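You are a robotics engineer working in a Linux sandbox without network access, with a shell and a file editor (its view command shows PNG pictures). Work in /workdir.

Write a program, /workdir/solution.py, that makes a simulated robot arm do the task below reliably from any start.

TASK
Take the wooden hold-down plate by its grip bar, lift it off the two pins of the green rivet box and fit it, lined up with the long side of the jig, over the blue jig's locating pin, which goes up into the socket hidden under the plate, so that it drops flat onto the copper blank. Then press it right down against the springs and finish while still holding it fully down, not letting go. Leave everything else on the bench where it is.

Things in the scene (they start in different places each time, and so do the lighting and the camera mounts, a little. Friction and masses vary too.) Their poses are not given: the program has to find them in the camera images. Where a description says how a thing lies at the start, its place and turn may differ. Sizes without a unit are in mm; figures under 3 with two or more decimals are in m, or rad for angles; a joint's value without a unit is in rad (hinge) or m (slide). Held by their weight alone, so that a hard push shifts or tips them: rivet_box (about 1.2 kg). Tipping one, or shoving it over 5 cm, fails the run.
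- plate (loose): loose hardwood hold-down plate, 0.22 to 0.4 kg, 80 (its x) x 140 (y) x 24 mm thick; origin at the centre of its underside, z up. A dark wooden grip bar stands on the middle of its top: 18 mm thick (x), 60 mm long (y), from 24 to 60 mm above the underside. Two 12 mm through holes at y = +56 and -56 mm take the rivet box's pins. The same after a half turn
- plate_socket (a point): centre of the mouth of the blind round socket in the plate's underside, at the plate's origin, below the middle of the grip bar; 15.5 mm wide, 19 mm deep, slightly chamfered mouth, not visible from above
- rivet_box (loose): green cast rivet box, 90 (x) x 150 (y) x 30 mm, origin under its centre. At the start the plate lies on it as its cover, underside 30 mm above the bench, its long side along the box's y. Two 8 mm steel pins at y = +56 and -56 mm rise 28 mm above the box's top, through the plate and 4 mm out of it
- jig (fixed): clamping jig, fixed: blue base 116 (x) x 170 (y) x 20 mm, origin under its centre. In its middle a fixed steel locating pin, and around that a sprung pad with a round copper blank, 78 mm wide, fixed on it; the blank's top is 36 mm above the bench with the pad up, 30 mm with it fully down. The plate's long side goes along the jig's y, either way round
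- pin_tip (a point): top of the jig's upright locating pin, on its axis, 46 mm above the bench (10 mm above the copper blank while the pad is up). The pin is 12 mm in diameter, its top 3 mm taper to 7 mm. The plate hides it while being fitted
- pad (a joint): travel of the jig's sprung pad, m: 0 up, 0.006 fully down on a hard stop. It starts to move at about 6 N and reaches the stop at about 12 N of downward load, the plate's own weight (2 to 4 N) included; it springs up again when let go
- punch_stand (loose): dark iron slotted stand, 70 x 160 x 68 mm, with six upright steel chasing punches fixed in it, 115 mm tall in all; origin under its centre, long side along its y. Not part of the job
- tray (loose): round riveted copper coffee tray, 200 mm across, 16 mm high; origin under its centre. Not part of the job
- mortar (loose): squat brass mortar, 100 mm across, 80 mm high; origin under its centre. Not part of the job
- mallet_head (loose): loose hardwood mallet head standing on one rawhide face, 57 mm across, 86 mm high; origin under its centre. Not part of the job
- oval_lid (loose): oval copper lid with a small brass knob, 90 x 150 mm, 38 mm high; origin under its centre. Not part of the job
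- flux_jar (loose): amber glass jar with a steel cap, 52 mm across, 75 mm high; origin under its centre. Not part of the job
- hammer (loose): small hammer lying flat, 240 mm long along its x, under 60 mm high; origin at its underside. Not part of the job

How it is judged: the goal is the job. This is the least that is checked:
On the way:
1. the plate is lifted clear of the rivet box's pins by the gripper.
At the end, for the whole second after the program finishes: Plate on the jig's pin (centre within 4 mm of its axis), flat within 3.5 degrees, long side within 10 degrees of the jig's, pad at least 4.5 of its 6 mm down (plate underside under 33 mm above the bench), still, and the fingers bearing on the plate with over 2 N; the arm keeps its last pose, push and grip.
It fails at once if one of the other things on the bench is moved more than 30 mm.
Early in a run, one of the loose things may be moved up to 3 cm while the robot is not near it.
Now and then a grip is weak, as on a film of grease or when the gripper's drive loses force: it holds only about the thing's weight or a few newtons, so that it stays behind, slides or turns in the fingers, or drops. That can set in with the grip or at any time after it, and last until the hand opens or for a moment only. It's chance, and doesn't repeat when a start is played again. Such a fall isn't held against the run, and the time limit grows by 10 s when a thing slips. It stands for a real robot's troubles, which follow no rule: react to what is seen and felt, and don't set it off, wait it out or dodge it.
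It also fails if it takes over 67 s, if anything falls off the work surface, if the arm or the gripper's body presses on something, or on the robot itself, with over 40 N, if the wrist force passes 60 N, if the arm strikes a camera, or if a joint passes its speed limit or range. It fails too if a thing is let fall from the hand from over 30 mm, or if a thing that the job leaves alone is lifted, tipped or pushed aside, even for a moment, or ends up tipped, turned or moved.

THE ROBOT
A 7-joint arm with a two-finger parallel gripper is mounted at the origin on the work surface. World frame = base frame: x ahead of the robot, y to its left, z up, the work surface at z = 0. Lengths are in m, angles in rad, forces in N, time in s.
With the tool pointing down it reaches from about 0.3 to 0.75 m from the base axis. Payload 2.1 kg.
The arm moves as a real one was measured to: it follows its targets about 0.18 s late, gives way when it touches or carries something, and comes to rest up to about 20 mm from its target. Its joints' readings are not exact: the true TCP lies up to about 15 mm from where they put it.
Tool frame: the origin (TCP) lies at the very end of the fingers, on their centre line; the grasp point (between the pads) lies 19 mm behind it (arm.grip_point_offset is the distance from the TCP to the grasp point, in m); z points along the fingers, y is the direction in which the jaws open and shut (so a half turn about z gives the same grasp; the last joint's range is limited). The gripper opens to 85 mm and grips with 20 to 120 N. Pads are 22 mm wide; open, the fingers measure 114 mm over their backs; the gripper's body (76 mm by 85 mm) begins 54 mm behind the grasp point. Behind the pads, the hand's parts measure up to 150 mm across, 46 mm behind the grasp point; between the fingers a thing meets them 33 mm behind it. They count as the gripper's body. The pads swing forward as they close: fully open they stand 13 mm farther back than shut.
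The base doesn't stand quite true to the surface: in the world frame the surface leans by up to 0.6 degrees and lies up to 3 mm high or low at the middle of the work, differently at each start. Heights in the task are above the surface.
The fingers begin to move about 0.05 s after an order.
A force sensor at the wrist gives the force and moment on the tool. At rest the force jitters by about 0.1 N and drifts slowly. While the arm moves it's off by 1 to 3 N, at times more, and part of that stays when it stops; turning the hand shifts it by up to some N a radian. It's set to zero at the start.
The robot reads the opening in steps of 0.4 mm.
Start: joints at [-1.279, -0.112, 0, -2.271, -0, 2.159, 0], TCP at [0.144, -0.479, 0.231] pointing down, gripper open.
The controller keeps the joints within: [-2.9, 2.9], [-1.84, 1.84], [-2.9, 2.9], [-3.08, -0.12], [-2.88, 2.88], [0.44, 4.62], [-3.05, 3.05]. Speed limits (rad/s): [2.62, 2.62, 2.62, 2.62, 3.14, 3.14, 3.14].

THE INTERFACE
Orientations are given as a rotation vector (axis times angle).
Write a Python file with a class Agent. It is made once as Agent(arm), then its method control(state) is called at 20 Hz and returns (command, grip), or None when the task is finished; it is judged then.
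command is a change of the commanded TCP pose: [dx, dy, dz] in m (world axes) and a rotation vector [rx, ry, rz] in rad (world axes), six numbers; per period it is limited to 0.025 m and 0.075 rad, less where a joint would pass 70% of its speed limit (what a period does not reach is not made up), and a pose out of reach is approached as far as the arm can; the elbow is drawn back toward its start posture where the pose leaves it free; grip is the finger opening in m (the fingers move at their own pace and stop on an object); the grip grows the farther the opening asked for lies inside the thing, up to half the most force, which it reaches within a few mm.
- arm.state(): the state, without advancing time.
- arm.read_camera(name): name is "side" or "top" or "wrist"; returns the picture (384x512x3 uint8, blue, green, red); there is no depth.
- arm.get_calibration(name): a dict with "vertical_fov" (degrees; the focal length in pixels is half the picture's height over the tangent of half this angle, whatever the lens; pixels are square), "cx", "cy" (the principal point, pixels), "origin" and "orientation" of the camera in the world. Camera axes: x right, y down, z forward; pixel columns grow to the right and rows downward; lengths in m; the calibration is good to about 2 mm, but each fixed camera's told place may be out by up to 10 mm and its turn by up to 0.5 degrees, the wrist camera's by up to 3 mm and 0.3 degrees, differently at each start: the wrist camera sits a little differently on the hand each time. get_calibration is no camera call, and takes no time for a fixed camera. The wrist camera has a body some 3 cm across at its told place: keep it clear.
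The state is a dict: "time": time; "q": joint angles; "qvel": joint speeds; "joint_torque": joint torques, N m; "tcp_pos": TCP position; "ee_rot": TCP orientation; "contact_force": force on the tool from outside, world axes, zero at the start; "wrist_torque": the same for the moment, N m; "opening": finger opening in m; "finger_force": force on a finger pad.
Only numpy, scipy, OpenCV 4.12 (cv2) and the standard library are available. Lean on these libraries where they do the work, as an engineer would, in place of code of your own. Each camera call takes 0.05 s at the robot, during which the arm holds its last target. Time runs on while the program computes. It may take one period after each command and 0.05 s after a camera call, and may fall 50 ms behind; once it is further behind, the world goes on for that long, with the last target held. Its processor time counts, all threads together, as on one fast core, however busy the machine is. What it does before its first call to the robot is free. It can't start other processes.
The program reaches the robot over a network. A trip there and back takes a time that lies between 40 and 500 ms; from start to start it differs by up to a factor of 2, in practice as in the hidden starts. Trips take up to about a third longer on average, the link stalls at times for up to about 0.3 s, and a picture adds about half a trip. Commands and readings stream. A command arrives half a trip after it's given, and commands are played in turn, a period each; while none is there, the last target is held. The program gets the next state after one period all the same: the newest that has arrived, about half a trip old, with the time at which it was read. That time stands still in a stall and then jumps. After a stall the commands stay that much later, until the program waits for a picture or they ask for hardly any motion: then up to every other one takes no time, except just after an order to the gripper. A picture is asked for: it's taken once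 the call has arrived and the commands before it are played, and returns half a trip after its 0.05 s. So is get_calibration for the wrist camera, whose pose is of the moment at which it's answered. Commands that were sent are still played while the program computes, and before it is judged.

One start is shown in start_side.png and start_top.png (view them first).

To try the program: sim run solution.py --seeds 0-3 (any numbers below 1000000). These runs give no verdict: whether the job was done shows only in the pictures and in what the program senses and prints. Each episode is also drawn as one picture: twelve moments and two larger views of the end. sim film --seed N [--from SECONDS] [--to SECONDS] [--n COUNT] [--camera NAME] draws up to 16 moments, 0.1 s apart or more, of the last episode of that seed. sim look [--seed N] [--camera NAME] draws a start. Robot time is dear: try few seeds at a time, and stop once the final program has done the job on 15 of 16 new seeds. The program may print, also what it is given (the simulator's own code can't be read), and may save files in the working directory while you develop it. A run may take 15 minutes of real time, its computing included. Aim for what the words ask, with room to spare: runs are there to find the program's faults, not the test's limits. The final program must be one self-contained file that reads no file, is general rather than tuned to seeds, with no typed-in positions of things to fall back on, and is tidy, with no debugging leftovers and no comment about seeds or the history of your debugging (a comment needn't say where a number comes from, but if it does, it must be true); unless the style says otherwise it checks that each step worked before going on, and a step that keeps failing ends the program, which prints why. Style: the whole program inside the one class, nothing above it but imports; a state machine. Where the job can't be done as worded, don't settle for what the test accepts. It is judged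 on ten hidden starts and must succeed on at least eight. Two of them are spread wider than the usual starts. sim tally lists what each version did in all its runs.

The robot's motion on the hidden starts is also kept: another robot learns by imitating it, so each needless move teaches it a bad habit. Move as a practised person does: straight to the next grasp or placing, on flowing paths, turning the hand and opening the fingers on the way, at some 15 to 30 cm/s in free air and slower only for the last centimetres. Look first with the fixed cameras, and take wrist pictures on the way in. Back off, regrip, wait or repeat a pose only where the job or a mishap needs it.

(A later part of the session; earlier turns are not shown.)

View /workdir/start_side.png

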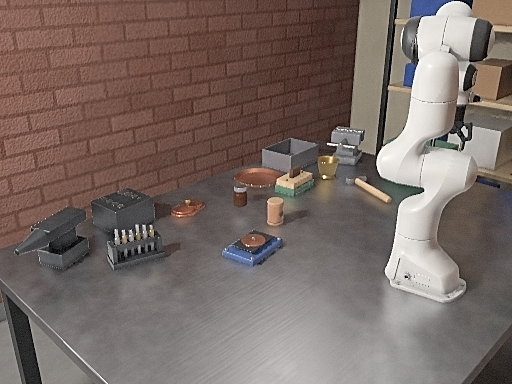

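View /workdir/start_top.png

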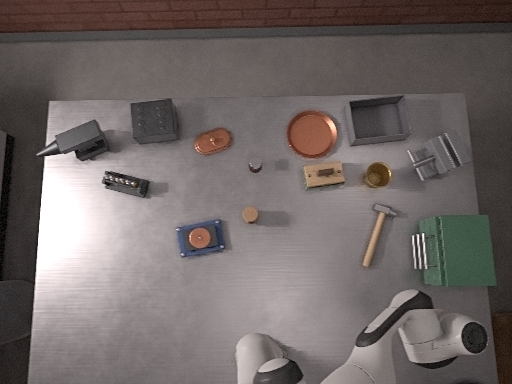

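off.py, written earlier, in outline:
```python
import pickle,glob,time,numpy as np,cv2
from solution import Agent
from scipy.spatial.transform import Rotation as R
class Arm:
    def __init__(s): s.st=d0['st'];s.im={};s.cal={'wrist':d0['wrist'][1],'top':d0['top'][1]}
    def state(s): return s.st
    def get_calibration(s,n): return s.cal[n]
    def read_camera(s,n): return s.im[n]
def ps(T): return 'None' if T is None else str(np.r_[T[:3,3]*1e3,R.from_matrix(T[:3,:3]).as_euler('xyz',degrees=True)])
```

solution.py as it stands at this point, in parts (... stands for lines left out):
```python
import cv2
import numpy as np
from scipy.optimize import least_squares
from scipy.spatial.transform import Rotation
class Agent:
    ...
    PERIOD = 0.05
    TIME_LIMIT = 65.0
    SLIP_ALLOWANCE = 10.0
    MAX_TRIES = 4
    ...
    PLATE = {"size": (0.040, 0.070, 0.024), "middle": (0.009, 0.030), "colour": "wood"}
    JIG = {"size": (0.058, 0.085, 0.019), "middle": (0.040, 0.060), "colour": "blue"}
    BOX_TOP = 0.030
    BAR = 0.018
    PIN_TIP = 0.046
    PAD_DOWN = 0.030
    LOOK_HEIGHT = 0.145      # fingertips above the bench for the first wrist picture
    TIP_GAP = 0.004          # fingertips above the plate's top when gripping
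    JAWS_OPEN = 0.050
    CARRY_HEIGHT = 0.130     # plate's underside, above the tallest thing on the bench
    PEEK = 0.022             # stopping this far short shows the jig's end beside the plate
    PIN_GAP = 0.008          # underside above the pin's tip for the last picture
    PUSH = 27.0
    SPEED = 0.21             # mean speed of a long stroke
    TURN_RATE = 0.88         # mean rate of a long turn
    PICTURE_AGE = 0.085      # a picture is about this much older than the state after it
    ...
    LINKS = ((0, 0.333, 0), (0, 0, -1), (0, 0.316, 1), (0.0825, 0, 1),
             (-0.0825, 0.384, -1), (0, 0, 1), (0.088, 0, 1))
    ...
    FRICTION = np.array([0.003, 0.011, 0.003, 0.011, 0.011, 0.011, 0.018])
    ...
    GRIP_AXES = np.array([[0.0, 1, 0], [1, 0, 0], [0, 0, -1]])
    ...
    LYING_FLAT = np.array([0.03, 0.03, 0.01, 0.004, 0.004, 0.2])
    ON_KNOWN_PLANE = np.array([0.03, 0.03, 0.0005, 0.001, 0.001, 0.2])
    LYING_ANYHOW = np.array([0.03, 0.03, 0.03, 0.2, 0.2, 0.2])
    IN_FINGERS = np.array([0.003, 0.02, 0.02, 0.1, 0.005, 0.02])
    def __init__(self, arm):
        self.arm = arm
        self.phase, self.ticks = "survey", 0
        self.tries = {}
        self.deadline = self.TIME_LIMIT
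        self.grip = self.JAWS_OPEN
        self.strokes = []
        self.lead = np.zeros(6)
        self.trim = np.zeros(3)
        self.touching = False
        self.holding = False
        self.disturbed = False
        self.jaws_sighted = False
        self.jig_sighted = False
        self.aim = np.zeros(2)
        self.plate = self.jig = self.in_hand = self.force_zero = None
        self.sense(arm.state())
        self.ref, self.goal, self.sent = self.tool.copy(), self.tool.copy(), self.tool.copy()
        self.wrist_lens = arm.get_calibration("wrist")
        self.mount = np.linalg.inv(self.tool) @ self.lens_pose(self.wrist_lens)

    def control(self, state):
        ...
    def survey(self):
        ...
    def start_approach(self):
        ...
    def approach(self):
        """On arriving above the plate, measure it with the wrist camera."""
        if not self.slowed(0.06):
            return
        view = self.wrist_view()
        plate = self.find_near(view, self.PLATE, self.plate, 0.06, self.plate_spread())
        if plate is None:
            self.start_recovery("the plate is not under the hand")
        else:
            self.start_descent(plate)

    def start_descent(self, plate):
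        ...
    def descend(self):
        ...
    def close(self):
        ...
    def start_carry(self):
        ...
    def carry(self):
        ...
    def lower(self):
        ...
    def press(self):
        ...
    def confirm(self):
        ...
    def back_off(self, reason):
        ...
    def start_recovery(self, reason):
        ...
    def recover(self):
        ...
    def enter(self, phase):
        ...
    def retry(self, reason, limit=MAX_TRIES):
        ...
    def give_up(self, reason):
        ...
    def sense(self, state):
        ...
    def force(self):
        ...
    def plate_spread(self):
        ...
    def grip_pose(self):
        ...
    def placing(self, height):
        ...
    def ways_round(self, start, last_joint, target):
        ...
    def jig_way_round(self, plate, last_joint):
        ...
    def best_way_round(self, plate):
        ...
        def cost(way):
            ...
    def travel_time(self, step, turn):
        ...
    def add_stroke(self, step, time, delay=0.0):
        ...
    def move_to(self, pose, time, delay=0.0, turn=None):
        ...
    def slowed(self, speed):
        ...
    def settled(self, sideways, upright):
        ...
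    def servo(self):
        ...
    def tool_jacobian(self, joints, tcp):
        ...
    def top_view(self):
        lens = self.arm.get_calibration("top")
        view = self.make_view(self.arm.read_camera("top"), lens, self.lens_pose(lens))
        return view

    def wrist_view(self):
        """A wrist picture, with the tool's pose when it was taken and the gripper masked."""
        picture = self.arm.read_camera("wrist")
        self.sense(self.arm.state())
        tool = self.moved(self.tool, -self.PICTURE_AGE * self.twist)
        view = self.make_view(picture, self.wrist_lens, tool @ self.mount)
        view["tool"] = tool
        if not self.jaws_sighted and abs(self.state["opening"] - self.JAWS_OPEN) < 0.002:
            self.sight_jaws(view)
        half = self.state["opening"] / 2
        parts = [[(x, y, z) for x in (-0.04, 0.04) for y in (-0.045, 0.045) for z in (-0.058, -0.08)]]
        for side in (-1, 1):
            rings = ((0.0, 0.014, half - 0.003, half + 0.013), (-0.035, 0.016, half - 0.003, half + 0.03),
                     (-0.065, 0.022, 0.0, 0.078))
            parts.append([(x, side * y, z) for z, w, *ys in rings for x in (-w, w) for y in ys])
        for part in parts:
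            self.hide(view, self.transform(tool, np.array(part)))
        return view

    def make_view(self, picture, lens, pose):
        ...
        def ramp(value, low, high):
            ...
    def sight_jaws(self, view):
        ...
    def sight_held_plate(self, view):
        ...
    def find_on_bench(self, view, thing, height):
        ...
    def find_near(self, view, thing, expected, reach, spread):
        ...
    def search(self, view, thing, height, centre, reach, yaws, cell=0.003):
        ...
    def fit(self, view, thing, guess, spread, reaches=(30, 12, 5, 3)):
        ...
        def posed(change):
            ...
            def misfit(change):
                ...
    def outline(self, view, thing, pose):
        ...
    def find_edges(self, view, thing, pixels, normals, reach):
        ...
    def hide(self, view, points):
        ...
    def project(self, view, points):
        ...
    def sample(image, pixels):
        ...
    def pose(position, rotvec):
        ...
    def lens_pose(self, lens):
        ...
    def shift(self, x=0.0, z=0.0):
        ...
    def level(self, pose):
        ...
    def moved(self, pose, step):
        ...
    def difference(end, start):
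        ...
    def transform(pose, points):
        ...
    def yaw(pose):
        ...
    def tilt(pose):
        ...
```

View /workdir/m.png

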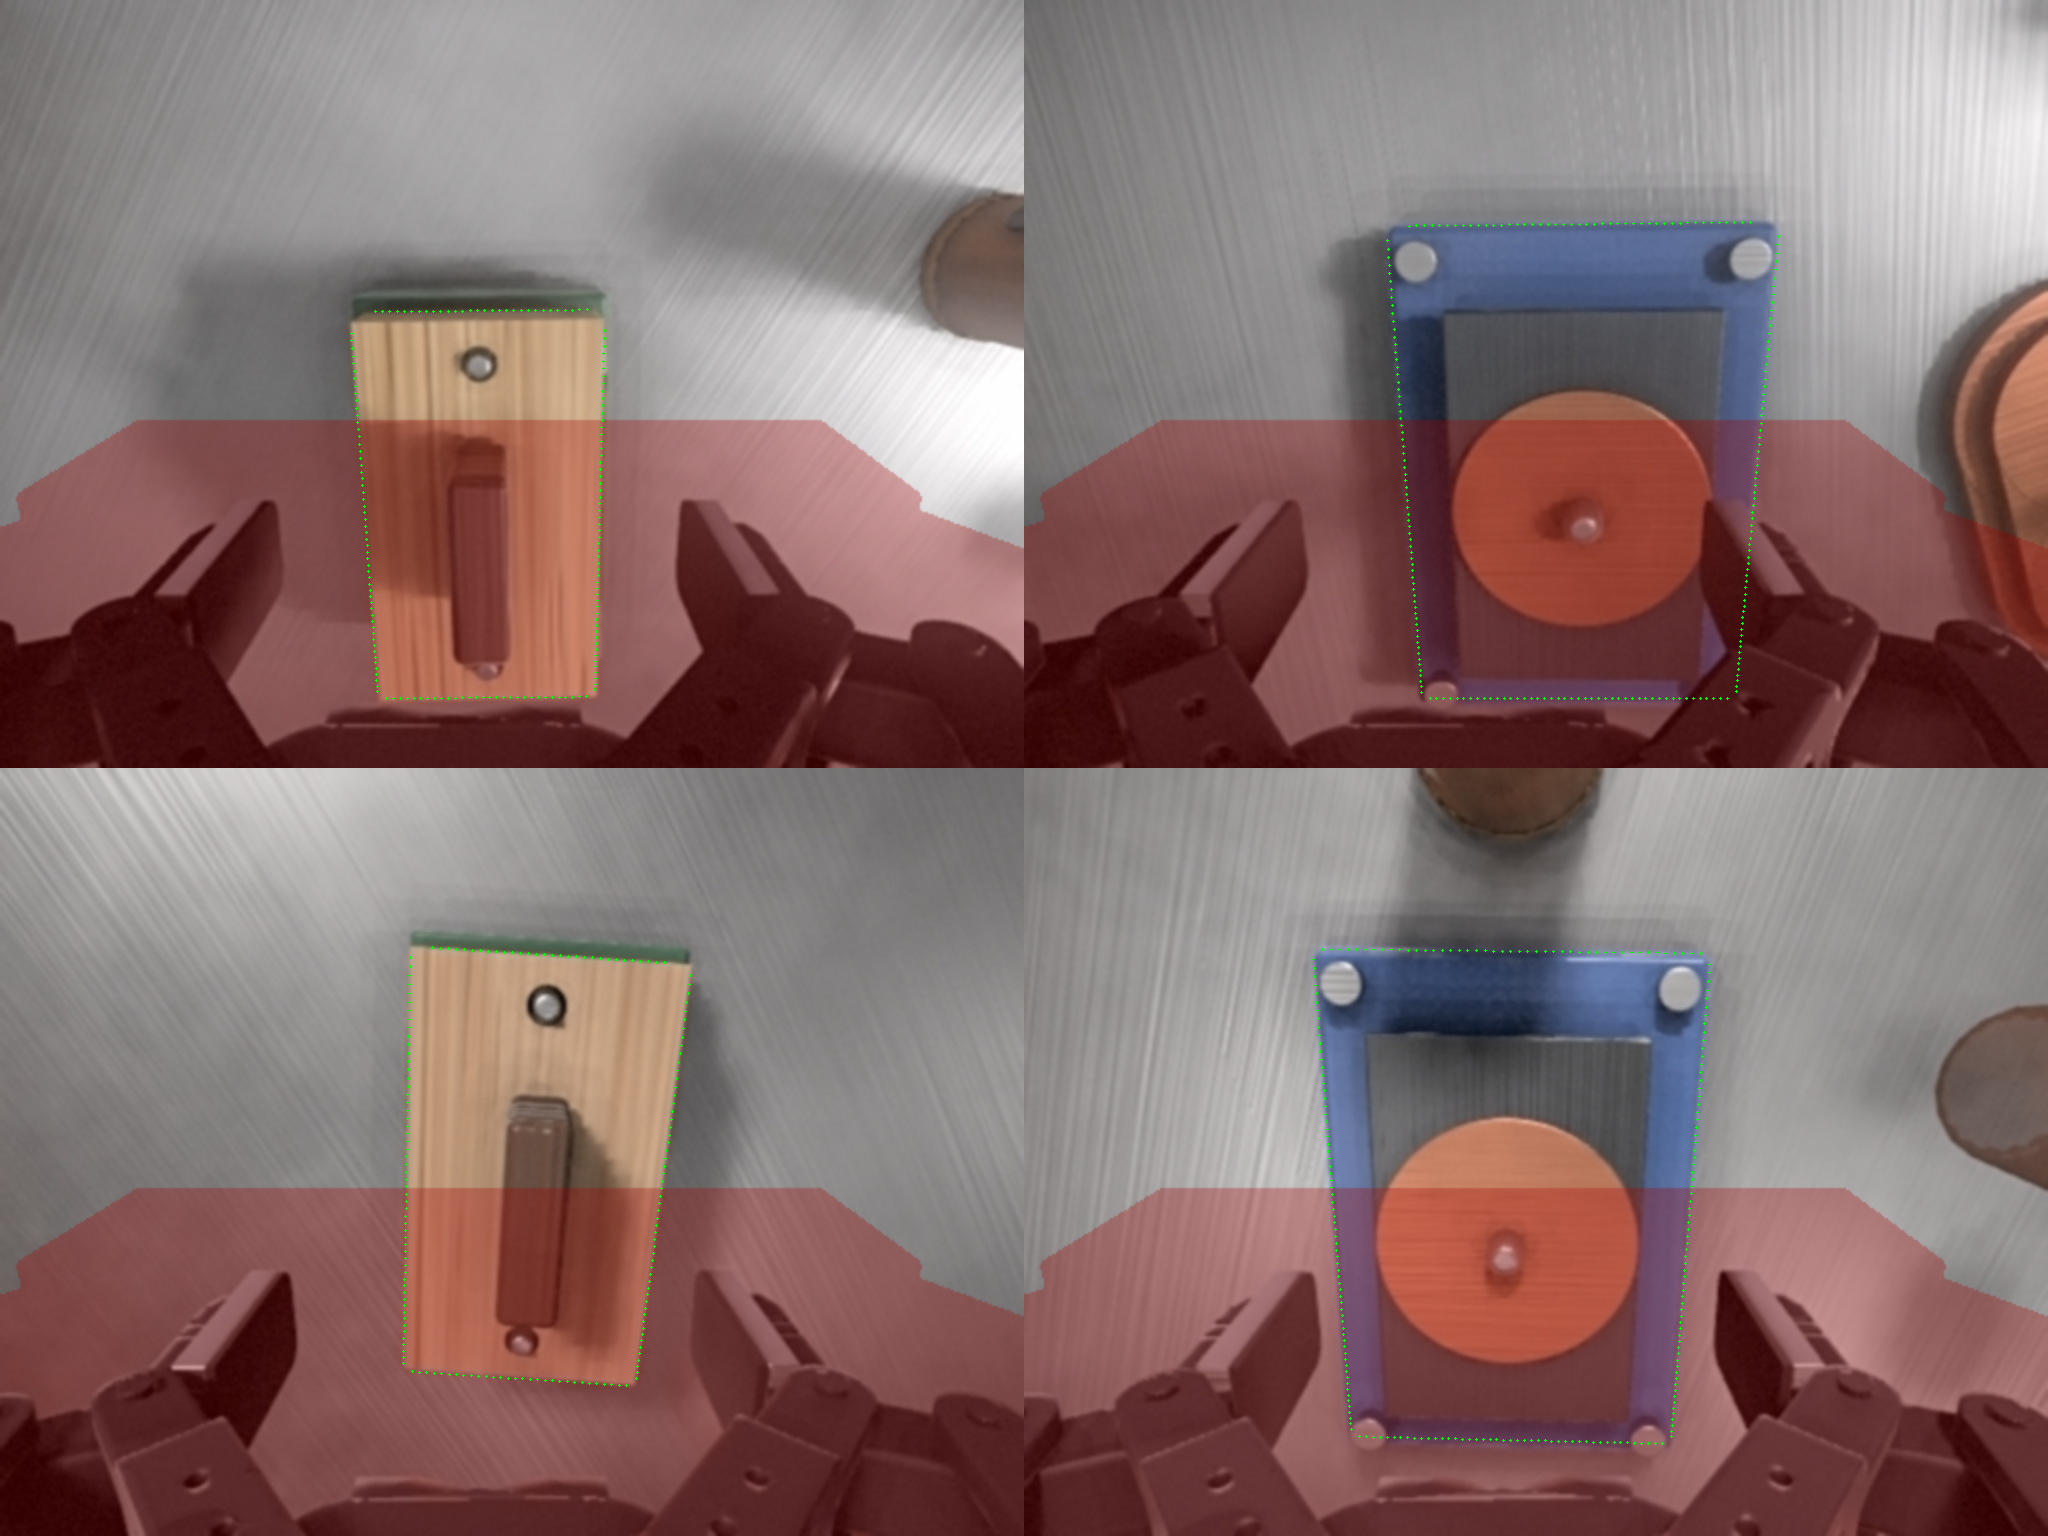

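```bash
cd /workdir; python3 - <<'E'
s=open('solution.py').read()
s=s.replace("for x in (-0.04, 0.04) for y in (-0.045, 0.045) for z in (-0.058, -0.08)]]","for x in (-0.01, 0.04) for y in (-0.045, 0.045) for z in (-0.073, -0.08)]]")
s=s.replace("(-0.065, 0.022, 0.0, 0.078))","(-0.065, 0.022, half - 0.015, 0.078))")
s=s.replace("""        view = self.make_view(self.arm.read_camera("top"), lens, self.lens_pose(lens))
        return view
""","""        pose = self.lens_pose(lens)
        pose[:2, 3] += self.top_error
        return self.make_view(self.arm.read_camera("top"), lens, pose)
""")
s=s.replace("""        self.jig_sighted = False
        self.aim = np.zeros(2)
""","""        self.top_error = np.zeros(2)
""")
s=s.replace("""self.plate, 0.06, self.plate_spread())
        if plate is None:
            self.start_recovery("the plate is not under the hand")
        else:
            self.start_descent(plate)
""","""self.plate, 0.075, self.plate_spread())
        if plate is None:
            return self.start_recovery("the plate is not under the hand")
        if not self.disturbed:
            self.top_error = plate[:2, 3] - self.plate[:2, 3]
            self.jig[:2, 3] += self.top_error
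        self.start_descent(plate)
""")
open('solution.py','w').write(s)
E
cat > devtail.py <<'E'

import pickle, time as _t, os
Base=Agent
class Agent(Base):
    def __init__(s,arm):
        s.log=[];s.pics=[];s.fits=[]
        rc=arm.read_camera
        class A:
            def state(_): return arm.state()
            def get_calibration(_,n): return arm.get_calibration(n)
            def read_camera(_,n):
                s0=arm.state();im=rc(n);s.pics.append(dict(cam=n,im=im,s0=s0,s1=arm.state(),phase=s.phase,fits=[],mount=getattr(s,'mount',None).copy(),cal=arm.get_calibration('top') if n=='top' else s.wrist_lens));return im
        Base.__init__(s,A())
    def fit(s,view,thing,guess,spread,*a):
        T=Base.fit(s,view,thing,guess,spread,*a)
        s.pics[-1]['fits'].append((thing['colour'],guess.copy(),None if T is None else T.copy(),view['pose'].copy(),view.get('tool'),view['clear']>.5))
        return T
    def control(s,st):
        try: r=Base.control(s,st)
        except Exception:
            import traceback;traceback.print_exc();print(traceback.format_exc());r=None
        s.log.append(dict(st=st,ref=s.ref.copy(),goal=s.goal.copy(),sent=s.sent.copy(),phase=s.phase,trim=s.trim.copy()))
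        if r is None:
            n='d/r_%s.pkl'%_t.time_ns();pickle.dump((s.log,s.pics),open(n,'wb'))
            ph=[(l['phase'],l['st']['time']) for i,l in enumerate(s.log) if i==0 or l['phase']!=s.log[i-1]['phase']]
            print(n,' '.join('%s@%.1f'%p for p in ph))
        return r
E
cat > go.sh <<'E'
cat solution.py devtail.py > dev.py; sim run dev.py --seeds $1
E
cat > show.py <<'E'
import sys
from off import *
def show(f,trace=0):
    log,pics=pickle.load(open(f,'rb'));a=Agent(Arm());O=[];print(f)
    for p in pics:
        a.sense(p['s1']);print(' ',p['cam'],p['phase'],'%.2f %.2f'%(p['s0']['time'],p['s1']['time']),'v',a.twist[:3]*1e3,'tcp',a.tool[:3,3]*1e3,'op %.1f'%(p['s1']['opening']*1e3),'my %.1f'%(p['mount'][1,3]*1e3))
        th=[]
        for c,g,T,pose,tool,clear in p['fits']:
            print('      ',c,ps(T),'' if T is None or tool is None else 'tool '+ps(np.linalg.inv(a.grip_pose()@np.eye(4))@np.eye(4)@np.eye(4) if 0 else a.grip_pose()@np.linalg.inv(tool)@T))
            th.append((a.PLATE if c=='wood' else a.JIG,T))
        if p['fits']:
            v=a.make_view(p['im'],p['cal'],pose);v['clear']=p['fits'][0][5]*1.;O.append(draw(a,v,th))
    if trace:
        for l in log[::trace]:
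            st=l['st'];a.sense(st);e=a.difference(a.tool,l['ref'])
            print('%.2f %-8s'%(st['time'],l['phase']),a.tool[:3,3]*1e3,'e',e[:3]*1e3,np.degrees(e[3:]),'cmd',(l['sent']-l['ref'])[:3,3]*1e3,'F',st['contact_force'],'%.1f %.0f v%.0f'%(st['opening']*1e3,st['finger_force'],a.speed*1e3))
    return O
if __name__=='__main__':
    fs=sorted(glob.glob('d/r_*'))[-int(sys.argv[1]):] if sys.argv[1].isdigit() else sys.argv[1].split(',')
    O=sum((show(f,int(sys.argv[2])) for f in fs),[])
    O+=[O[0]*0]*(-len(O)%3 if len(O)<7 else -len(O)%4);n=3 if len(O)<7 else 4
    cv2.imwrite('m.png',np.vstack([np.hstack(O[i:i+n]) for i in range(0,len(O),n)]))
E
python3 off.py | tail -12; sh go.sh 0; python3 show.py 1 2
```

View /workdir/m.png

```text
[ 403.1 -126.1   30.    -0.    -0.    30.5] [578.1 206.2  -0.   -0.    0.  173.6]
[ 410.8 -157.5   34.5    0.4    0.1   31.4] [ 410.6 -157.6   34.7    0.8    0.8   31.4] 0.026
[ 411.  -155.3   34.5   -0.1   -0.    31.5] [ 411.6 -155.    35.3   -0.6   -2.3   31.6] 0.025
[593.  173.1   0.6   0.5   0.  174. ] [593.1 173.1   0.3   0.9   0.4 174.1] 0.026
[592.3 175.    0.7   0.9   0.  174.3] [592.3 175.    0.7   1.1   0.5 174.3] 0.029
[591.8 175.7   0.3   0.2  -0.  174.2] [592.3 175.8   2.6   0.7  11.2 174.5] 0.030
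[439.  265.7  30.1  -0.    0.  146.4] [493.5 -68.5   0.   -0.    0.   15.9]
[439.4 251.5  38.7  -0.2   0.1 147.2] [439.7 251.5  39.   -0.7   1.1 147.2] 0.033
[439.  252.7  37.9  -0.2   0.3 147.3] [439.2 252.6  38.   -0.5   1.1 147.3] 0.032
[490.5 -87.1   2.8  -1.1   0.   16.3] [490.4 -87.2   2.7  -1.4   1.2  16.2] 0.030
[490.9 -84.7   2.7  -1.2  -0.   16.5] [490.9 -84.7   2.6  -1.4   0.3  16.5] 0.029
[491.  -84.    2.8  -1.3   0.1  16.5] [490.9 -84.    2.8  -1.4   0.3  16.5] 0.029
seed 0: ran (15.35 s, 0.12 s of it while the program computed)
  peaks (forces smoothed over 0.04 s; joint_speed as a share of its limit): {'wrist_N': 24.44, 'joint_speed': 0.4}
  printed:
    Plate seated on the pin and held down with 27 N.
    d/r_1799214537026253731.pkl approach@0.1 descend@4.5 close@6.6 carry@7.2 lower@9.8 press@11.6 confirm@13.6 done@13.8
seed 0 drawn, picture: /workdir/pics/film_5_0.png
1 run
d/r_1799214537026253731.pkl
  top survey 0.05 0.22 v [ 0.2  0.4 -0.6] tcp [ 143.6 -478.2  229.4] op 85.5 my -4.4
       wood [438.9 265.7  30.1  -0.    0.  146.1] 
       blue [493.5 -68.7   0.   -0.    0.   15.6] 
  wrist approach 4.53 4.70 v [ 6.3 -4.1 -2.9] tcp [431.9 269.5 140.7] op 50.0 my -4.4
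       wood [441.9 256.2  38.3  -0.1  -0.1 -32.6] tool [ 17.5  -5.6 -74.4  -0.2  -0.7   1.2]
  wrist descend 6.62 6.79 v [-3.3 -3.5 -4.1] tcp [440.8 255.4  60.5] op 50.0 my -4.0
       wood [440.8 257.4  36.7   0.   -0.  -32.3] tool [-1.1  1.4  3.8  0.2 -0.1 -0.1]
  wrist carry 9.85 10.06 v [  0.7   1.7 -13.2] tcp [482.7 -59.6 145.9] op 17.2 my -4.0
       wood [482.1 -57.6 122.1   0.6   0.6  15.3] tool [ 0.4  2.2  3.1  0.4 -0.1  0.2]
       blue [490.5 -80.7   3.1  -0.    0.   16.2] tool [   3.9  -22.6 -115.9   -0.2   -0.7    1.2]
  wrist lower 11.62 11.79 v [-2.3 -9.9 -1. ] tcp [489.6 -84.   78.8] op 17.2 my -4.0
       wood [489.5 -81.1  53.2  -0.1   0.2  16.2] tool [ 0.3  2.1  2.3 -0.1 -0.1  0.2]
       blue [489.9 -78.1   5.5   0.1   0.   16.5] tool [  1.8   4.9 -45.4   0.1  -0.2   0.5]
  wrist confirm 13.78 13.96 v [ 1.1 -1.6  0.1] tcp [490.6 -80.1  60.5] op 17.2 my -4.0
       wood [490.3 -78.1  36.1   0.1  -0.4  16.3] tool [ 0.2  1.9  3.5  0.1 -0.1  0.1]
       blue [489.4 -77.6   1.8  -0.7  -0.   16.5] tool [ -0.8   2.6 -30.8  -0.7   0.4   0.3]
0.05 approach [ 143.7 -478.2  229.4] e [-0.2 -0.3  0. ] [-0.  -0.  -0.1] cmd [ 0.   0.3 -0.1] F [ 0.   0.1 -0. ] 85.5 0 v1
0.38 approach [ 143.7 -478.2  229.3] e [-2.1 -2.5  0.3] [ 0.   0.  -0.5] cmd [0.9 1.8 0.2] F [ 0.  -0.  -0.1] 85.5 0 v1
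0.47 approach [ 143.6 -478.2  229.3] e [-5.8 -6.9  0.8] [ 0.   0.  -1.4] cmd [2.2 1.7 0.9] F [ 0.  -0.1 -0.2] 79.9 0 v1
0.57 approach [ 143.7 -478.2  229.3] e [-11.  -13.2   1.6] [ 0.   0.  -2.6] cmd [3.1 1.6 1.2] F [-0.2 -0.1 -0.2] 67.6 0 v4
0.68 approach [ 145.2 -476.8  228.4] e [-16.2 -20.2   1.8] [ 0.1  0.  -4. ] cmd [3.8 1.7 1.4] F [-1.2  0.   0.2] 51.0 0 v39
0.78 approach [ 149.5 -473.8  226.8] e [-19.9 -27.5   1.5] [ 0.3  0.1 -5.2] cmd [4.3 1.8 1.4] F [-1.3 -0.2  0.2] 50.0 0 v69
0.88 approach [ 155.9 -469.2  224.7] e [-22.8 -34.7   1. ] [ 0.4  0.3 -6.3] cmd [4.4 1.9 1.4] F [-1.  -0.7 -0.4] 50.0 0 v93
0.97 approach [ 162.9 -463.   223.1] e [-26.1 -42.2   1. ] [ 0.5  0.3 -7.5] cmd [4.4 2.  1.4] F [-1.4 -0.7 -0.5] 50.0 0 v115
1.07 approach [ 170.7 -454.9  221.7] e [-29.5 -49.3   1.6] [ 0.5  0.5 -8.7] cmd [4.4 2.1 1.4] F [-0.7  1.  -0.1] 50.0 0 v136
1.18 approach [ 181.7 -441.9  220.3] e [-30.5 -53.    2.3] [ 0.5  0.6 -9.2] cmd [4.3 2.1 1.3] F [-0.4 -0.7  0. ] 50.0 0 v160
1.27 approach [ 191.5 -429.7  219.2] e [-33.3 -58.9   3.4] [  0.5   0.6 -10.3] cmd [4.2 2.2 1.3] F [-1.5 -0.2 -0. ] 50.0 0 v180
1.38 approach [ 203.1 -414.7  217.7] e [-34.8 -63.2   4.3] [  0.5   0.6 -11.2] cmd [4.  2.3 1.2] F [-1.1  1.2 -1. ] 50.0 0 v200
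1.48 approach [ 216.6 -396.5  215.7] e [-34.8 -65.6   4.8] [  0.5   0.6 -11.7] cmd [3.8 2.4 1.1] F [-0.7  0.4  0.7] 50.0 0 v219
1.57 approach [ 228.5 -379.7  213.7] e [-36.6 -70.5   5.5] [  0.5   0.6 -12.6] cmd [3.6 2.5 1. ] F [-1.9  0.2 -0.2] 50.0 0 v232
1.68 approach [ 243.  -358.4  211.2] e [-35.8 -71.8   5.7] [  0.5   0.6 -13. ] cmd [3.3 2.6 0.9] F [-1.8 -0.3 -0.4] 50.0 0 v246
1.78 approach [ 256.8 -337.4  208.7] e [-35.8 -74.4   6. ] [  0.5   0.6 -13.5] cmd [3.1 2.6 0.8] F [-3.5  0.5 -0.7] 50.0 0 v258
1.88 approach [ 270.6 -315.1  206.1] e [-35.4 -76.6   6.3] [  0.5   0.6 -13.9] cmd [2.8 2.7 0.7] F [-1.4 -0.5 -0.4] 50.0 0 v269
1.98 approach [ 284.4 -291.8  203.3] e [-34.8 -78.4   6.6] [  0.5   0.7 -14.3] cmd [2.5 2.7 0.6] F [-2.2 -0.8  0.2] 50.0 0 v277
2.08 approach [ 296.8 -269.6  200.8] e [-35.  -81.9   7. ] [  0.5   0.7 -15. ] cmd [2.2 2.8 0.5] F [-2.3 -0.5 -0.4] 50.0 0 v283
2.18 approach [ 311.2 -242.5  197.7] e [-32.7 -81.1   7. ] [  0.4   0.7 -14.9] cmd [1.9 2.8 0.4] F [-3.8 -0.3 -0.7] 50.0 0 v287
2.28 approach [ 324.  -216.8  194.8] e [-31.2 -82.2   7.1] [  0.3   0.7 -15.1] cmd [1.6 2.7 0.3] F [-1.8  0.5  0.7] 50.0 0 v291
2.38 approach [ 336.2 -190.5  191.8] e [-29.4 -83.    7.2] [  0.3   0.7 -15.2] cmd [1.3 2.7 0.3] F [-3.7 -1.7 -0.8] 50.0 0 v293
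2.48 approach [ 347.7 -163.7  188.8] e [-27.5 -83.5   7.2] [  0.2   0.7 -15.3] cmd [1.1 2.7 0.2] F [-3.8 -1.3 -0.3] 50.0 0 v294
2.58 approach [ 357.5 -139.   186.1] e [-26.3 -86.1   7.6] [  0.1   0.6 -15.6] cmd [0.8 2.6 0.2] F [-4.  -1.4  0.4] 50.0 0 v290
2.68 approach [ 367.6 -109.5  183.7] e [-24.1 -83.9   8.1] [ -0.1   0.5 -15.2] cmd [0.6 2.6 0.2] F [-3.5 -1.2 -1.1] 50.0 0 v287
2.78 approach [375.4 -82.2 182.2] e [-23.3 -83.6   9.6] [ -0.3   0.3 -15. ] cmd [ 0.5  3.2 -2.8] F [-2.  -1.5 -1.9] 50.0 0 v281
2.88 approach [382.2 -55.2 181.2] e [-22.9 -83.1  11.4] [ -0.5  -0.  -14.8] cmd [ 4.5  3.3 -0.4] F [-3.5 -3.2  0.5] 50.0 0 v276
2.98 approach [387.2 -28.5 178.3] e [-23.5 -82.3  11.3] [ -0.7  -0.2 -14.5] cmd [6.1 3.6 0.7] F [-3.8 -3.4  0.9] 50.0 0 v273
3.07 approach [390.8  -6.6 174.4] e [-24.9 -85.6  10.1] [ -0.8  -0.4 -14.8] cmd [6.6 4.  1.1] F [-4.6 -1.4  0.1] 50.0 0 v269
3.17 approach [397.6  21.6 170.5] e [-22.6 -81.7   8.8] [ -0.7  -0.6 -14. ] cmd [6.6 4.5 1.2] F [-4.7 -3.  -1.3] 50.0 0 v272
3.28 approach [405.1  50.2 168.3] e [-18.8 -76.2   9. ] [ -0.3  -0.8 -13.2] cmd [6.4 3.3 1.3] F [-3.4 -3.5 -0.4] 50.0 0 v275
3.38 approach [411.1  76.7 166.4] e [-16.1 -71.7   9.4] [  0.2  -0.8 -12.7] cmd [6.3 3.  1.3] F [-4.5 -3.5 -0.9] 50.0 0 v268
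3.48 approach [415.9 101.5 164.4] e [-14.1 -67.6   9.5] [  0.4  -0.7 -12. ] cmd [6.1 3.1 1.2] F [-4.  -2.2 -0.6] 50.0 0 v236
3.58 approach [419.3 122.  162.2] e [-13.  -66.    9.3] [  0.2  -0.7 -11.3] cmd [6.  3.4 1.2] F [-3.6 -4.3 -0.2] 50.0 0 v224
3.68 approach [422.6 145.3 159.6] e [-11.5 -60.1   8.4] [-0.  -0.7 -9.9] cmd [5.8 3.8 1.1] F [-4.1 -4.2  0.2] 50.0 0 v214
3.78 approach [425.2 165.9 157.2] e [-10.4 -55.    7.6] [-0.1 -0.6 -8.9] cmd [5.  3.9 0.8] F [-3.9 -4.5  0.9] 50.0 0 v203
3.88 approach [427.3 183.6 155.2] e [ -9.6 -50.7   7. ] [-0.1 -0.6 -8.1] cmd [ 2.5  3.4 -0. ] F [-3.2 -3.5  0.4] 50.0 0 v189
3.98 approach [429.1 201.5 153.1] e [ -8.5 -44.2   6. ] [-0.1 -0.5 -7. ] cmd [ 0.8  2.9 -0.7] F [-4.4 -4.5 -0.2] 50.0 0 v172
4.08 approach [430.4 217.7 150.9] e [ -7.9 -36.8   4.8] [-0.  -0.4 -5.8] cmd [-0.   2.7 -1. ] F [-3.2 -5.1  0.9] 50.0 0 v157
4.17 approach [430.7 232.4 148.4] e [ -8.  -28.6   3. ] [ 0.1 -0.3 -4.6] cmd [-0.4  2.6 -1.1] F [-3.8 -5.6  0.2] 50.0 0 v140
4.27 approach [430.4 244.2 146.1] e [ -8.4 -20.5   1. ] [ 0.2 -0.1 -3.4] cmd [-0.6  2.5 -1.2] F [-3.6 -5.4  0.3] 50.0 0 v123
4.38 approach [430.3 256.4 143.7] e [-8.6 -9.3 -1.3] [ 0.2  0.3 -1.7] cmd [-0.7  2.5 -1.3] F [-4.9 -4.  -0.3] 50.0 0 v89
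4.47 approach [430.6 262.7 142.5] e [-8.2 -3.  -2.5] [ 0.3  0.3 -0.8] cmd [-0.1  1.3 -1.4] F [-3.9 -4.  -0.8] 50.0 0 v64
4.77 descend  [432.4 268.9 140.6] e [-6.8  4.1 -1.7] [ 0.4  0.4 -0.2] cmd [ 1.5 -1.1 -1.1] F [-4.2 -5.5 -0.1] 50.0 0 v15
4.87 descend  [433.2 267.7 140.6] e [-6.8  5.3  5.5] [ 0.4  0.4 -0.7] cmd [ 5.1 -0.3 -0.3] F [-3.8 -5.3  0. ] 50.0 0 v12
4.97 descend  [433.9 266.6 140.6] e [-7.   7.  15.9] [ 0.4  0.4 -1.2] cmd [ 1.6 -2.8 -4.6] F [-3.8 -4.9  0.1] 50.0 0 v18
5.06 descend  [434.8 264.7 140. ] e [-6.8  7.5 27.8] [ 0.2  0.4 -1.6] cmd [-0.4 -4.3 -7. ] F [-4.  -5.3 -0.1] 50.0 0 v32
5.17 descend  [437.3 262.1 136.8] e [-4.6  5.9 37.6] [ 0.2  0.3 -1.3] cmd [-1.3 -4.9 -8. ] F [-4.3 -6.   0.1] 50.0 0 v64
5.27 descend  [439.2 258.9 128.1] e [-2.8  2.7 41.4] [ 0.1  0.4 -0.9] cmd [-2.3 -4.3 -8.5] F [-3.  -6.1  0.8] 50.0 0 v124
5.37 descend  [439.5 255.3 114. ] e [-2.5 -0.9 37.7] [ 0.   0.6 -0.6] cmd [-3.3 -3.4 -8.6] F [-3.9 -5.3  0.4] 50.0 0 v163
5.47 descend  [438.7 252.7  97.7] e [-3.2 -3.5 28.7] [ 0.   0.9 -0.4] cmd [-4.  -3.  -8.6] F [-4.3 -5.6 -0.1] 50.0 0 v164
5.55 descend  [437.6 252.   84.7] e [-4.3 -4.2 18.4] [ 0.1  1.1 -0.2] cmd [-2.8 -1.9 -7.3] F [-3.8 -5.   0.8] 50.0 0 v149
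5.66 descend  [436.3 252.6  70.5] e [-5.6 -3.6  4.1] [0.2 1.4 0. ] cmd [ 2.2  0.8 -3.4] F [-3.5 -4.9 -0.2] 50.0 0 v115
5.76 descend  [435.4 253.5  61. ] e [-6.6 -2.7 -5.4] [0.2 1.5 0.1] cmd [6.6 2.6 2.5] F [-3.6 -5.8 -0.4] 50.0 0 v75
5.86 descend  [436.7 254.5  59.1] e [-5.2 -1.7 -7.2] [0.3 1.2 0.1] cmd [8.5 3.  6.5] F [-3.7 -5.5  0.6] 50.0 0 v25
5.96 descend  [438.5 255.7  59.7] e [-3.4 -0.5 -6.7] [0.4 0.8 0.2] cmd [7.2 1.9 7.5] F [-3.7 -5.2 -0.2] 50.0 0 v24
6.06 descend  [441.3 257.5  61.1] e [-0.6  1.3 -5.3] [0.6 0.3 0.2] cmd [4.4 0.3 6.3] F [-3.6 -5.1 -0.2] 50.0 0 v43
6.16 descend  [444.3 258.7  63.1] e [ 2.4  2.5 -3.2] [ 0.7 -0.   0.2] cmd [-0.9 -2.5  2.9] F [-3.9 -5.   0.2] 50.0 0 v34
6.27 descend  [446.  258.9  64.7] e [ 4.1  2.7 -1.7] [ 0.6 -0.3  0.2] cmd [-3.7 -3.8  1.7] F [-4.  -5.5 -0. ] 50.0 0 v8
6.36 descend  [446.2 258.6  64.7] e [ 4.2  2.4 -1.6] [ 0.6 -0.3  0.2] cmd [-5.9 -4.5  1.5] F [-3.8 -5.2 -0.3] 50.0 0 v5
6.47 descend  [445.3 257.9  64.1] e [ 3.4  1.7 -2.3] [ 0.4 -0.2  0.3] cmd [-6.5 -4.3  1.2] F [-4.  -5.3  0.1] 50.0 0 v19
6.56 descend  [443.9 257.   62.9] e [ 1.9  0.8 -3.4] [ 0.2 -0.1  0.3] cmd [-7.  -3.9  1.2] F [-4.3 -5.7 -0.2] 50.0 0 v25
6.84 close    [440.6 255.3  60.3] e [-1.3 -0.9 -6. ] [-0.2  0.2  0.4] cmd [-2.4 -1.1  4.7] F [-3.8 -5.1 -0.1] 50.0 0 v2
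6.94 close    [440.6 255.2  60.2] e [-1.3 -1.  -6.1] [-0.2  0.2  0.3] cmd [-0.3  0.2  6.3] F [-3.8 -5.  -0.1] 48.6 0 v2
7.05 close    [440.9 255.1  60.5] e [-1.  -1.1 -5.8] [-0.1  0.2  0.2] cmd [0.3 0.9 6.9] F [-2.8 -6.1  2.3] 33.1 1 v26
7.14 close    [441.6 255.4  62.2] e [-0.3 -0.8 -4.2] [ 0.1  0.1 -0.1] cmd [0.6 1.  7.1] F [-10.5  -4.1   4.5] 19.4 3 v34
7.25 carry    [441.7 256.6  63.6] e [-0.2  0.3 -1.9] [ 0.1  0.  -0.2] cmd [ 0.4 -0.2  5.9] F [-4.1 -5.  -3.3] 17.2 58 v6
7.33 carry    [441.6 256.6  63.6] e [-0.2  0.3 -7.9] [ 0.1  0.  -0.2] cmd [0.6 0.3 6.6] F [-4.  -5.3 -3.2] 17.2 58 v2
7.44 carry    [441.6 256.5  63.4] e [ -0.2   0.2 -16.7] [ 0.1 -0.  -0.2] cmd [1.4 0.9 7.4] F [-3.8 -5.  -2.9] 17.2 58 v1
7.54 carry    [441.4 256.7  63.3] e [ -0.4   0.3 -27.6] [-0.  -0.  -0.2] cmd [2.5 1.6 8.3] F [-3.5 -4.8 -2.9] 17.2 58 v3
7.65 carry    [441.5 257.   64.2] e [ -0.3   0.7 -38.8] [ 0.  -0.1 -0.1] cmd [3.1 2.  8.8] F [-4.6 -5.5 -3.7] 17.2 58 v22
7.74 carry    [441.5 257.   68.1] e [ -0.3   0.7 -47.4] [ 0.  -0.  -0.2] cmd [3.4 2.1 9.1] F [-4.6 -5.1 -3.8] 17.2 58 v65
7.85 carry    [441.8 256.7  77.7] e [ -0.1   1.  -49.8] [-0.   0.1 -0.3] cmd [3.3 2.2 9.2] F [-4.4 -5.6 -3.5] 17.2 58 v111
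7.94 carry    [442.1 256.3  89.1] e [ -0.7   6.1 -49.3] [-0.1  0.1 -1.2] cmd [3.2 2.2 9.3] F [-5.3 -5.3 -2.8] 17.2 58 v134
8.04 carry    [444.  257.1 103.7] e [ -0.4  17.  -43.4] [-0.  -0.1 -2.8] cmd [-2.1 -1.5  4.9] F [-4.  -4.9 -3.2] 17.2 59 v156
8.14 carry    [445.9 257.2 118.5] e [ -0.7  31.5 -34.5] [ 0.1 -0.4 -4.7] cmd [-4.3 -4.2  2.5] F [-4.5 -5.1 -2.5] 17.2 59 v141
8.24 carry    [446.4 253.5 130.8] e [ -3.   45.6 -24.2] [ 0.  -0.4 -6.7] cmd [-5.4 -5.2  1.5] F [-3.8 -4.2 -1.9] 17.2 59 v124
8.35 carry    [446.8 243.4 140.2] e [ -5.9  56.2 -14.9] [-0.3 -0.1 -8.3] cmd [-5.9 -5.6  1. ] F [-4.8 -5.4 -1.5] 17.2 59 v138
8.44 carry    [448.4 230.4 144.8] e [ -7.8  66.3 -10.3] [ -0.5   0.2 -10. ] cmd [-4.3 -4.6  1.4] F [-4.5 -5.1 -2.1] 17.2 59 v167
8.54 carry    [451.1 212.  146.3] e [-8.9 72.4 -8.8] [ -0.6   0.4 -11.3] cmd [-2.5 -3.4  2. ] F [-3.5 -4.9 -2.8] 17.2 59 v208
8.63 carry    [453.8 191.7 145.7] e [-10.2  77.7  -9.4] [ -0.8   0.6 -12.5] cmd [-1.8 -2.9  2.3] F [-3.  -7.1 -4. ] 17.2 59 v237
8.74 carry    [457.4 165.4 144.8] e [-10.6  77.4 -10.3] [ -0.8   0.9 -12.9] cmd [-1.5 -2.8  2.3] F [-2.  -5.6 -2.4] 17.2 59 v251
8.84 carry    [461.5 140.2 144.9] e [-10.5  77.8 -10.2] [ -0.8   1.  -13.2] cmd [-1.  -4.   2.3] F [-3.8 -5.6 -3.8] 17.2 59 v259
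8.95 carry    [465.9 112.3 145.8] e [-9.9 74.6 -9.3] [ -0.7   1.1 -12.9] cmd [-0.9 -4.6  2.3] F [-4.9 -7.3 -3.6] 17.2 59 v263
9.05 carry    [469.6  86.3 146.5] e [-9.9 71.9 -8.6] [ -0.5   1.1 -12.6] cmd [-1.  -4.9  2.3] F [-3.7 -7.6 -2. ] 17.2 59 v257
9.14 carry    [472.6  63.6 146.9] e [-10.2  70.1  -8.1] [ -0.4   1.1 -12.2] cmd [-1.2 -5.   2.3] F [-1.8 -6.8 -1.8] 17.2 59 v245
9.25 carry    [475.5  37.5 147.1] e [-10.1  62.2  -8. ] [ -0.2   1.1 -10.8] cmd [ 2.4 -4.7  5.4] F [-1.9 -6.8 -2.6] 17.2 59 v239
9.35 carry    [477.1  14.4 147.1] e [-10.8  53.8  -8. ] [-0.1  1.1 -9.5] cmd [ 4.1 -4.7  7.3] F [-1.5 -7.  -3. ] 17.2 59 v224
9.43 carry    [477.6  -3.5 147.2] e [-11.9  46.5  -7.9] [-0.   1.  -8.3] cmd [ 1.1 -5.2  2.5] F [-1.8 -6.3 -1.8] 17.2 59 v205
9.54 carry    [479.2 -23.9 148.5] e [-11.2  32.1  -6.6] [ 0.1  0.7 -6. ] cmd [-0.2 -5.2  0.4] F [-1.6 -7.3 -4.5] 17.2 59 v173
9.64 carry    [481.7 -38.9 151.2] e [-8.9 18.1 -3.8] [ 0.1  0.3 -3.8] cmd [-0.8 -4.4 -0.4] F [-0.  -8.9 -2. ] 17.2 59 v132
9.74 carry    [483.  -49.3 152.2] e [-7.7  7.7 -2.8] [ 0.1  0.1 -2.2] cmd [-1.1 -3.7 -0.8] F [-1.5 -7.6 -2.4] 17.2 59 v82
9.85 lower    [483.1 -56.  150.6] e [-7.5  1.5 -4.5] [ 0.   0.3 -1. ] cmd [ 0.5 -1.1  2.7] F [-1.5 -7.3 -2.3] 17.2 59 v51
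10.17 lower    [482.8 -59.2 145.1] e [-7.8  1.8 -7.5] [-0.1  0.9 -0.5] cmd [ 1.7 -0.6  5.8] F [-1.6 -6.5 -2.9] 17.2 59 v7
10.25 lower    [483.1 -58.8 145.1] e [-7.6  7.9 -0.7] [-0.1  0.9 -0.5] cmd [ 3.5 -2.3  2.9] F [-2.1 -6.8 -2.9] 17.2 59 v9
10.37 lower    [484.9 -58.5 146.6] e [-5.8 14.7 10.5] [-0.1  0.7 -0.5] cmd [ 4.3 -3.   1.6] F [-1.3 -6.8 -3. ] 17.2 59 v26
10.47 lower    [485.6 -60.5 147.2] e [-5.2 18.4 22.6] [-0.1  0.6 -0.5] cmd [-0.3 -2.7 -2.9] F [-0.8 -5.8 -2.4] 17.2 59 v40
10.56 lower    [485.1 -65.3 145.1] e [-5.6 17.1 32.6] [-0.1  0.7 -0.6] cmd [-3.7 -2.4 -6. ] F [-1.3 -6.4 -1.9] 17.2 59 v79
10.67 lower    [485.8 -73.5 137.6] e [-5.   9.5 36.6] [-0.1  0.6 -0.6] cmd [-5.2 -2.3 -7.3] F [-0.5 -7.5 -0.6] 17.2 59 v127
10.77 lower    [484.8 -80.8 124.7] e [-6.   2.2 33.5] [-0.   1.  -0.6] cmd [-5.9 -1.6 -7.8] F [-2.1 -8.  -1.6] 17.2 59 v168
10.85 lower    [482.9 -85.  111.1] e [-7.8 -2.1 26.6] [-0.   1.3 -0.6] cmd [-6.1  0.4 -8. ] F [-2.  -8.5 -3.5] 17.2 59 v176
10.97 lower    [480.5 -87.1  92.1] e [-10.2  -4.2  10.2] [-0.1  1.8 -0.5] cmd [-5.8  1.8 -7.7] F [-1.2 -7.1 -3.6] 17.2 59 v149
11.07 lower    [479.5 -86.   79. ] e [-11.3  -3.   -2.9] [-0.1  2.1 -0.4] cmd [-0.8  1.5 -3.2] F [-0.9 -7.2 -4. ] 17.2 59 v113
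11.16 lower    [481.6 -84.6  76.9] e [-9.1 -1.7 -5.1] [-0.1  1.8 -0.3] cmd [4.1 1.  3.6] F [-3.  -7.8  3.5] 17.2 60 v23
11.27 lower    [483.  -82.9  76.9] e [-7.7  0.  -5.1] [-0.1  1.5 -0.1] cmd [6.3 0.2 6.6] F [-2.  -7.2 -0.8] 17.2 60 v18
11.35 lower    [484.5 -81.8  77.1] e [-6.2  1.2 -4.8] [-0.1  1.3  0.1] cmd [ 7.  -1.   7.9] F [-1.8 -6.9 -2.9] 17.2 59 v28
11.46 lower    [487.1 -81.   77.8] e [-3.7  2.  -4.2] [-0.1  0.8  0.2] cmd [ 7.3 -2.   8.6] F [-1.1 -7.  -3.2] 17.2 59 v23
11.56 lower    [488.7 -81.2  78.2] e [-2.1  1.7 -3.7] [-0.2  0.5  0.2] cmd [ 5.7 -2.3  8.3] F [-1.6 -6.8 -2.7] 17.2 59 v14
11.84 press    [489.5 -84.4  78.8] e [-0.9 -2.8 -2.8] [-0.1  0.2 -0.3] cmd [0.9 0.4 5.8] F [-1.6 -7.1 -2.9] 17.2 59 v8
11.93 press    [489.5 -84.8  78.8] e [-0.7 -4.5 -0.8] [-0.1  0.2 -0.5] cmd [-0.8  2.   3.9] F [-1.2 -7.  -2.9] 17.2 59 v2
12.03 press    [489.5 -84.4  78.8] e [-0.7 -4.1  2.8] [-0.1  0.2 -0.4] cmd [-3.5  2.8 -1.7] F [-1.4 -7.4 -3.1] 17.2 59 v12
12.14 press    [489.8 -81.8  78.6] e [-0.4 -1.5  6.6] [-0.   0.2 -0.2] cmd [-5.4  2.6 -5.3] F [-0.9 -7.1 -3. ] 17.2 59 v32
12.23 press    [488.6 -78.8  77.3] e [-1.6  1.5  9.3] [0.  0.4 0.1] cmd [-6.4  1.1 -6.8] F [-1.1 -6.6 -2. ] 17.2 59 v48
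12.34 press    [487.7 -78.   74.3] e [-2.5  2.3 10.3] [0.1 0.5 0.2] cmd [-6.4  1.1 -6.8] F [ 0.7 -8.5  1.4] 17.2 60 v29
12.44 press    [487.6 -79.6  70.6] e [-2.5  0.7 10.7] [0.  0.5 0. ] cmd [-6.4  1.1 -6.8] F [ 1.1 -7.3 -1.3] 17.2 59 v54
12.53 press    [487.7 -80.2  65.5] e [-2.5  0.1  9.6] [-0.   0.5  0. ] cmd [-6.4  1.1 -6.8] F [-1.  -5.9  5.5] 17.2 60 v42
12.64 press    [487.7 -80.1  63.6] e [-2.5  0.2 11.6] [-0.   0.5  0. ] cmd [-6.4  1.1 -6.8] F [-1.9 -7.1  6.9] 17.2 61 v2
12.73 press    [487.7 -80.1  63.5] e [-2.5  0.2 15.5] [-0.   0.5 -0. ] cmd [-6.4  1.1 -6.8] F [-2.2 -7.   7.3] 17.2 61 v3
12.82 press    [487.6 -80.1  62.8] e [-2.5  0.2 18.7] [ 0.   0.5 -0. ] cmd [-6.4  1.1 -6.8] F [-2.4 -7.   8. ] 17.2 61 v13
12.94 press    [487.7 -79.9  60.7] e [-2.5  0.4 19. ] [ 0.   0.4 -0. ] cmd [-6.4  1.1 -6.8] F [-6.2 -5.9 20.2] 17.2 63 v13
13.04 press    [488.3 -79.8  60.8] e [-1.9  0.4 21.3] [ 0.   0.3 -0. ] cmd [-6.4  1.1 -6.8] F [-4.9 -6.4 16.8] 17.2 62 v1
13.13 press    [488.5 -79.8  60.7] e [-1.7  0.4 23.4] [ 0.   0.2 -0. ] cmd [-6.4  1.1 -6.8] F [-4.9 -6.4 17.3] 17.2 62 v5
13.24 press    [488.8 -79.8  60.6] e [-1.4  0.5 25.1] [ 0.   0.1 -0. ] cmd [-6.4  1.1 -6.8] F [-4.9 -6.4 18.1] 17.2 62 v3
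13.33 press    [489.1 -79.8  60.6] e [-1.1  0.5 26.8] [ 0.1 -0.  -0. ] cmd [-6.4  1.1 -6.8] F [-5.1 -6.5 19.2] 17.2 62 v3
13.43 press    [489.4 -79.9  60.6] e [-0.8  0.4 28.1] [ 0.1 -0.1 -0. ] cmd [-6.4  1.1 -6.8] F [-5.5 -6.3 20.7] 17.2 63 v4
13.54 press    [489.8 -79.9  60.5] e [-0.4  0.4 29.2] [ 0.1 -0.2 -0.1] cmd [-6.4  1.1 -6.8] F [-5.6 -6.3 21.7] 17.2 63 v4
13.64 confirm  [490.1 -79.9  60.5] e [-0.1  0.3 29.7] [ 0.1 -0.3 -0.1] cmd [-6.4  1.1 -6.8] F [-5.5 -6.5 22.4] 17.2 63 v3
13.73 confirm  [490.3 -80.   60.5] e [ 0.1  0.2 29.7] [ 0.1 -0.3 -0.1] cmd [-6.4  1.1 -6.8] F [-5.5 -6.4 23.5] 17.2 63 v2
```

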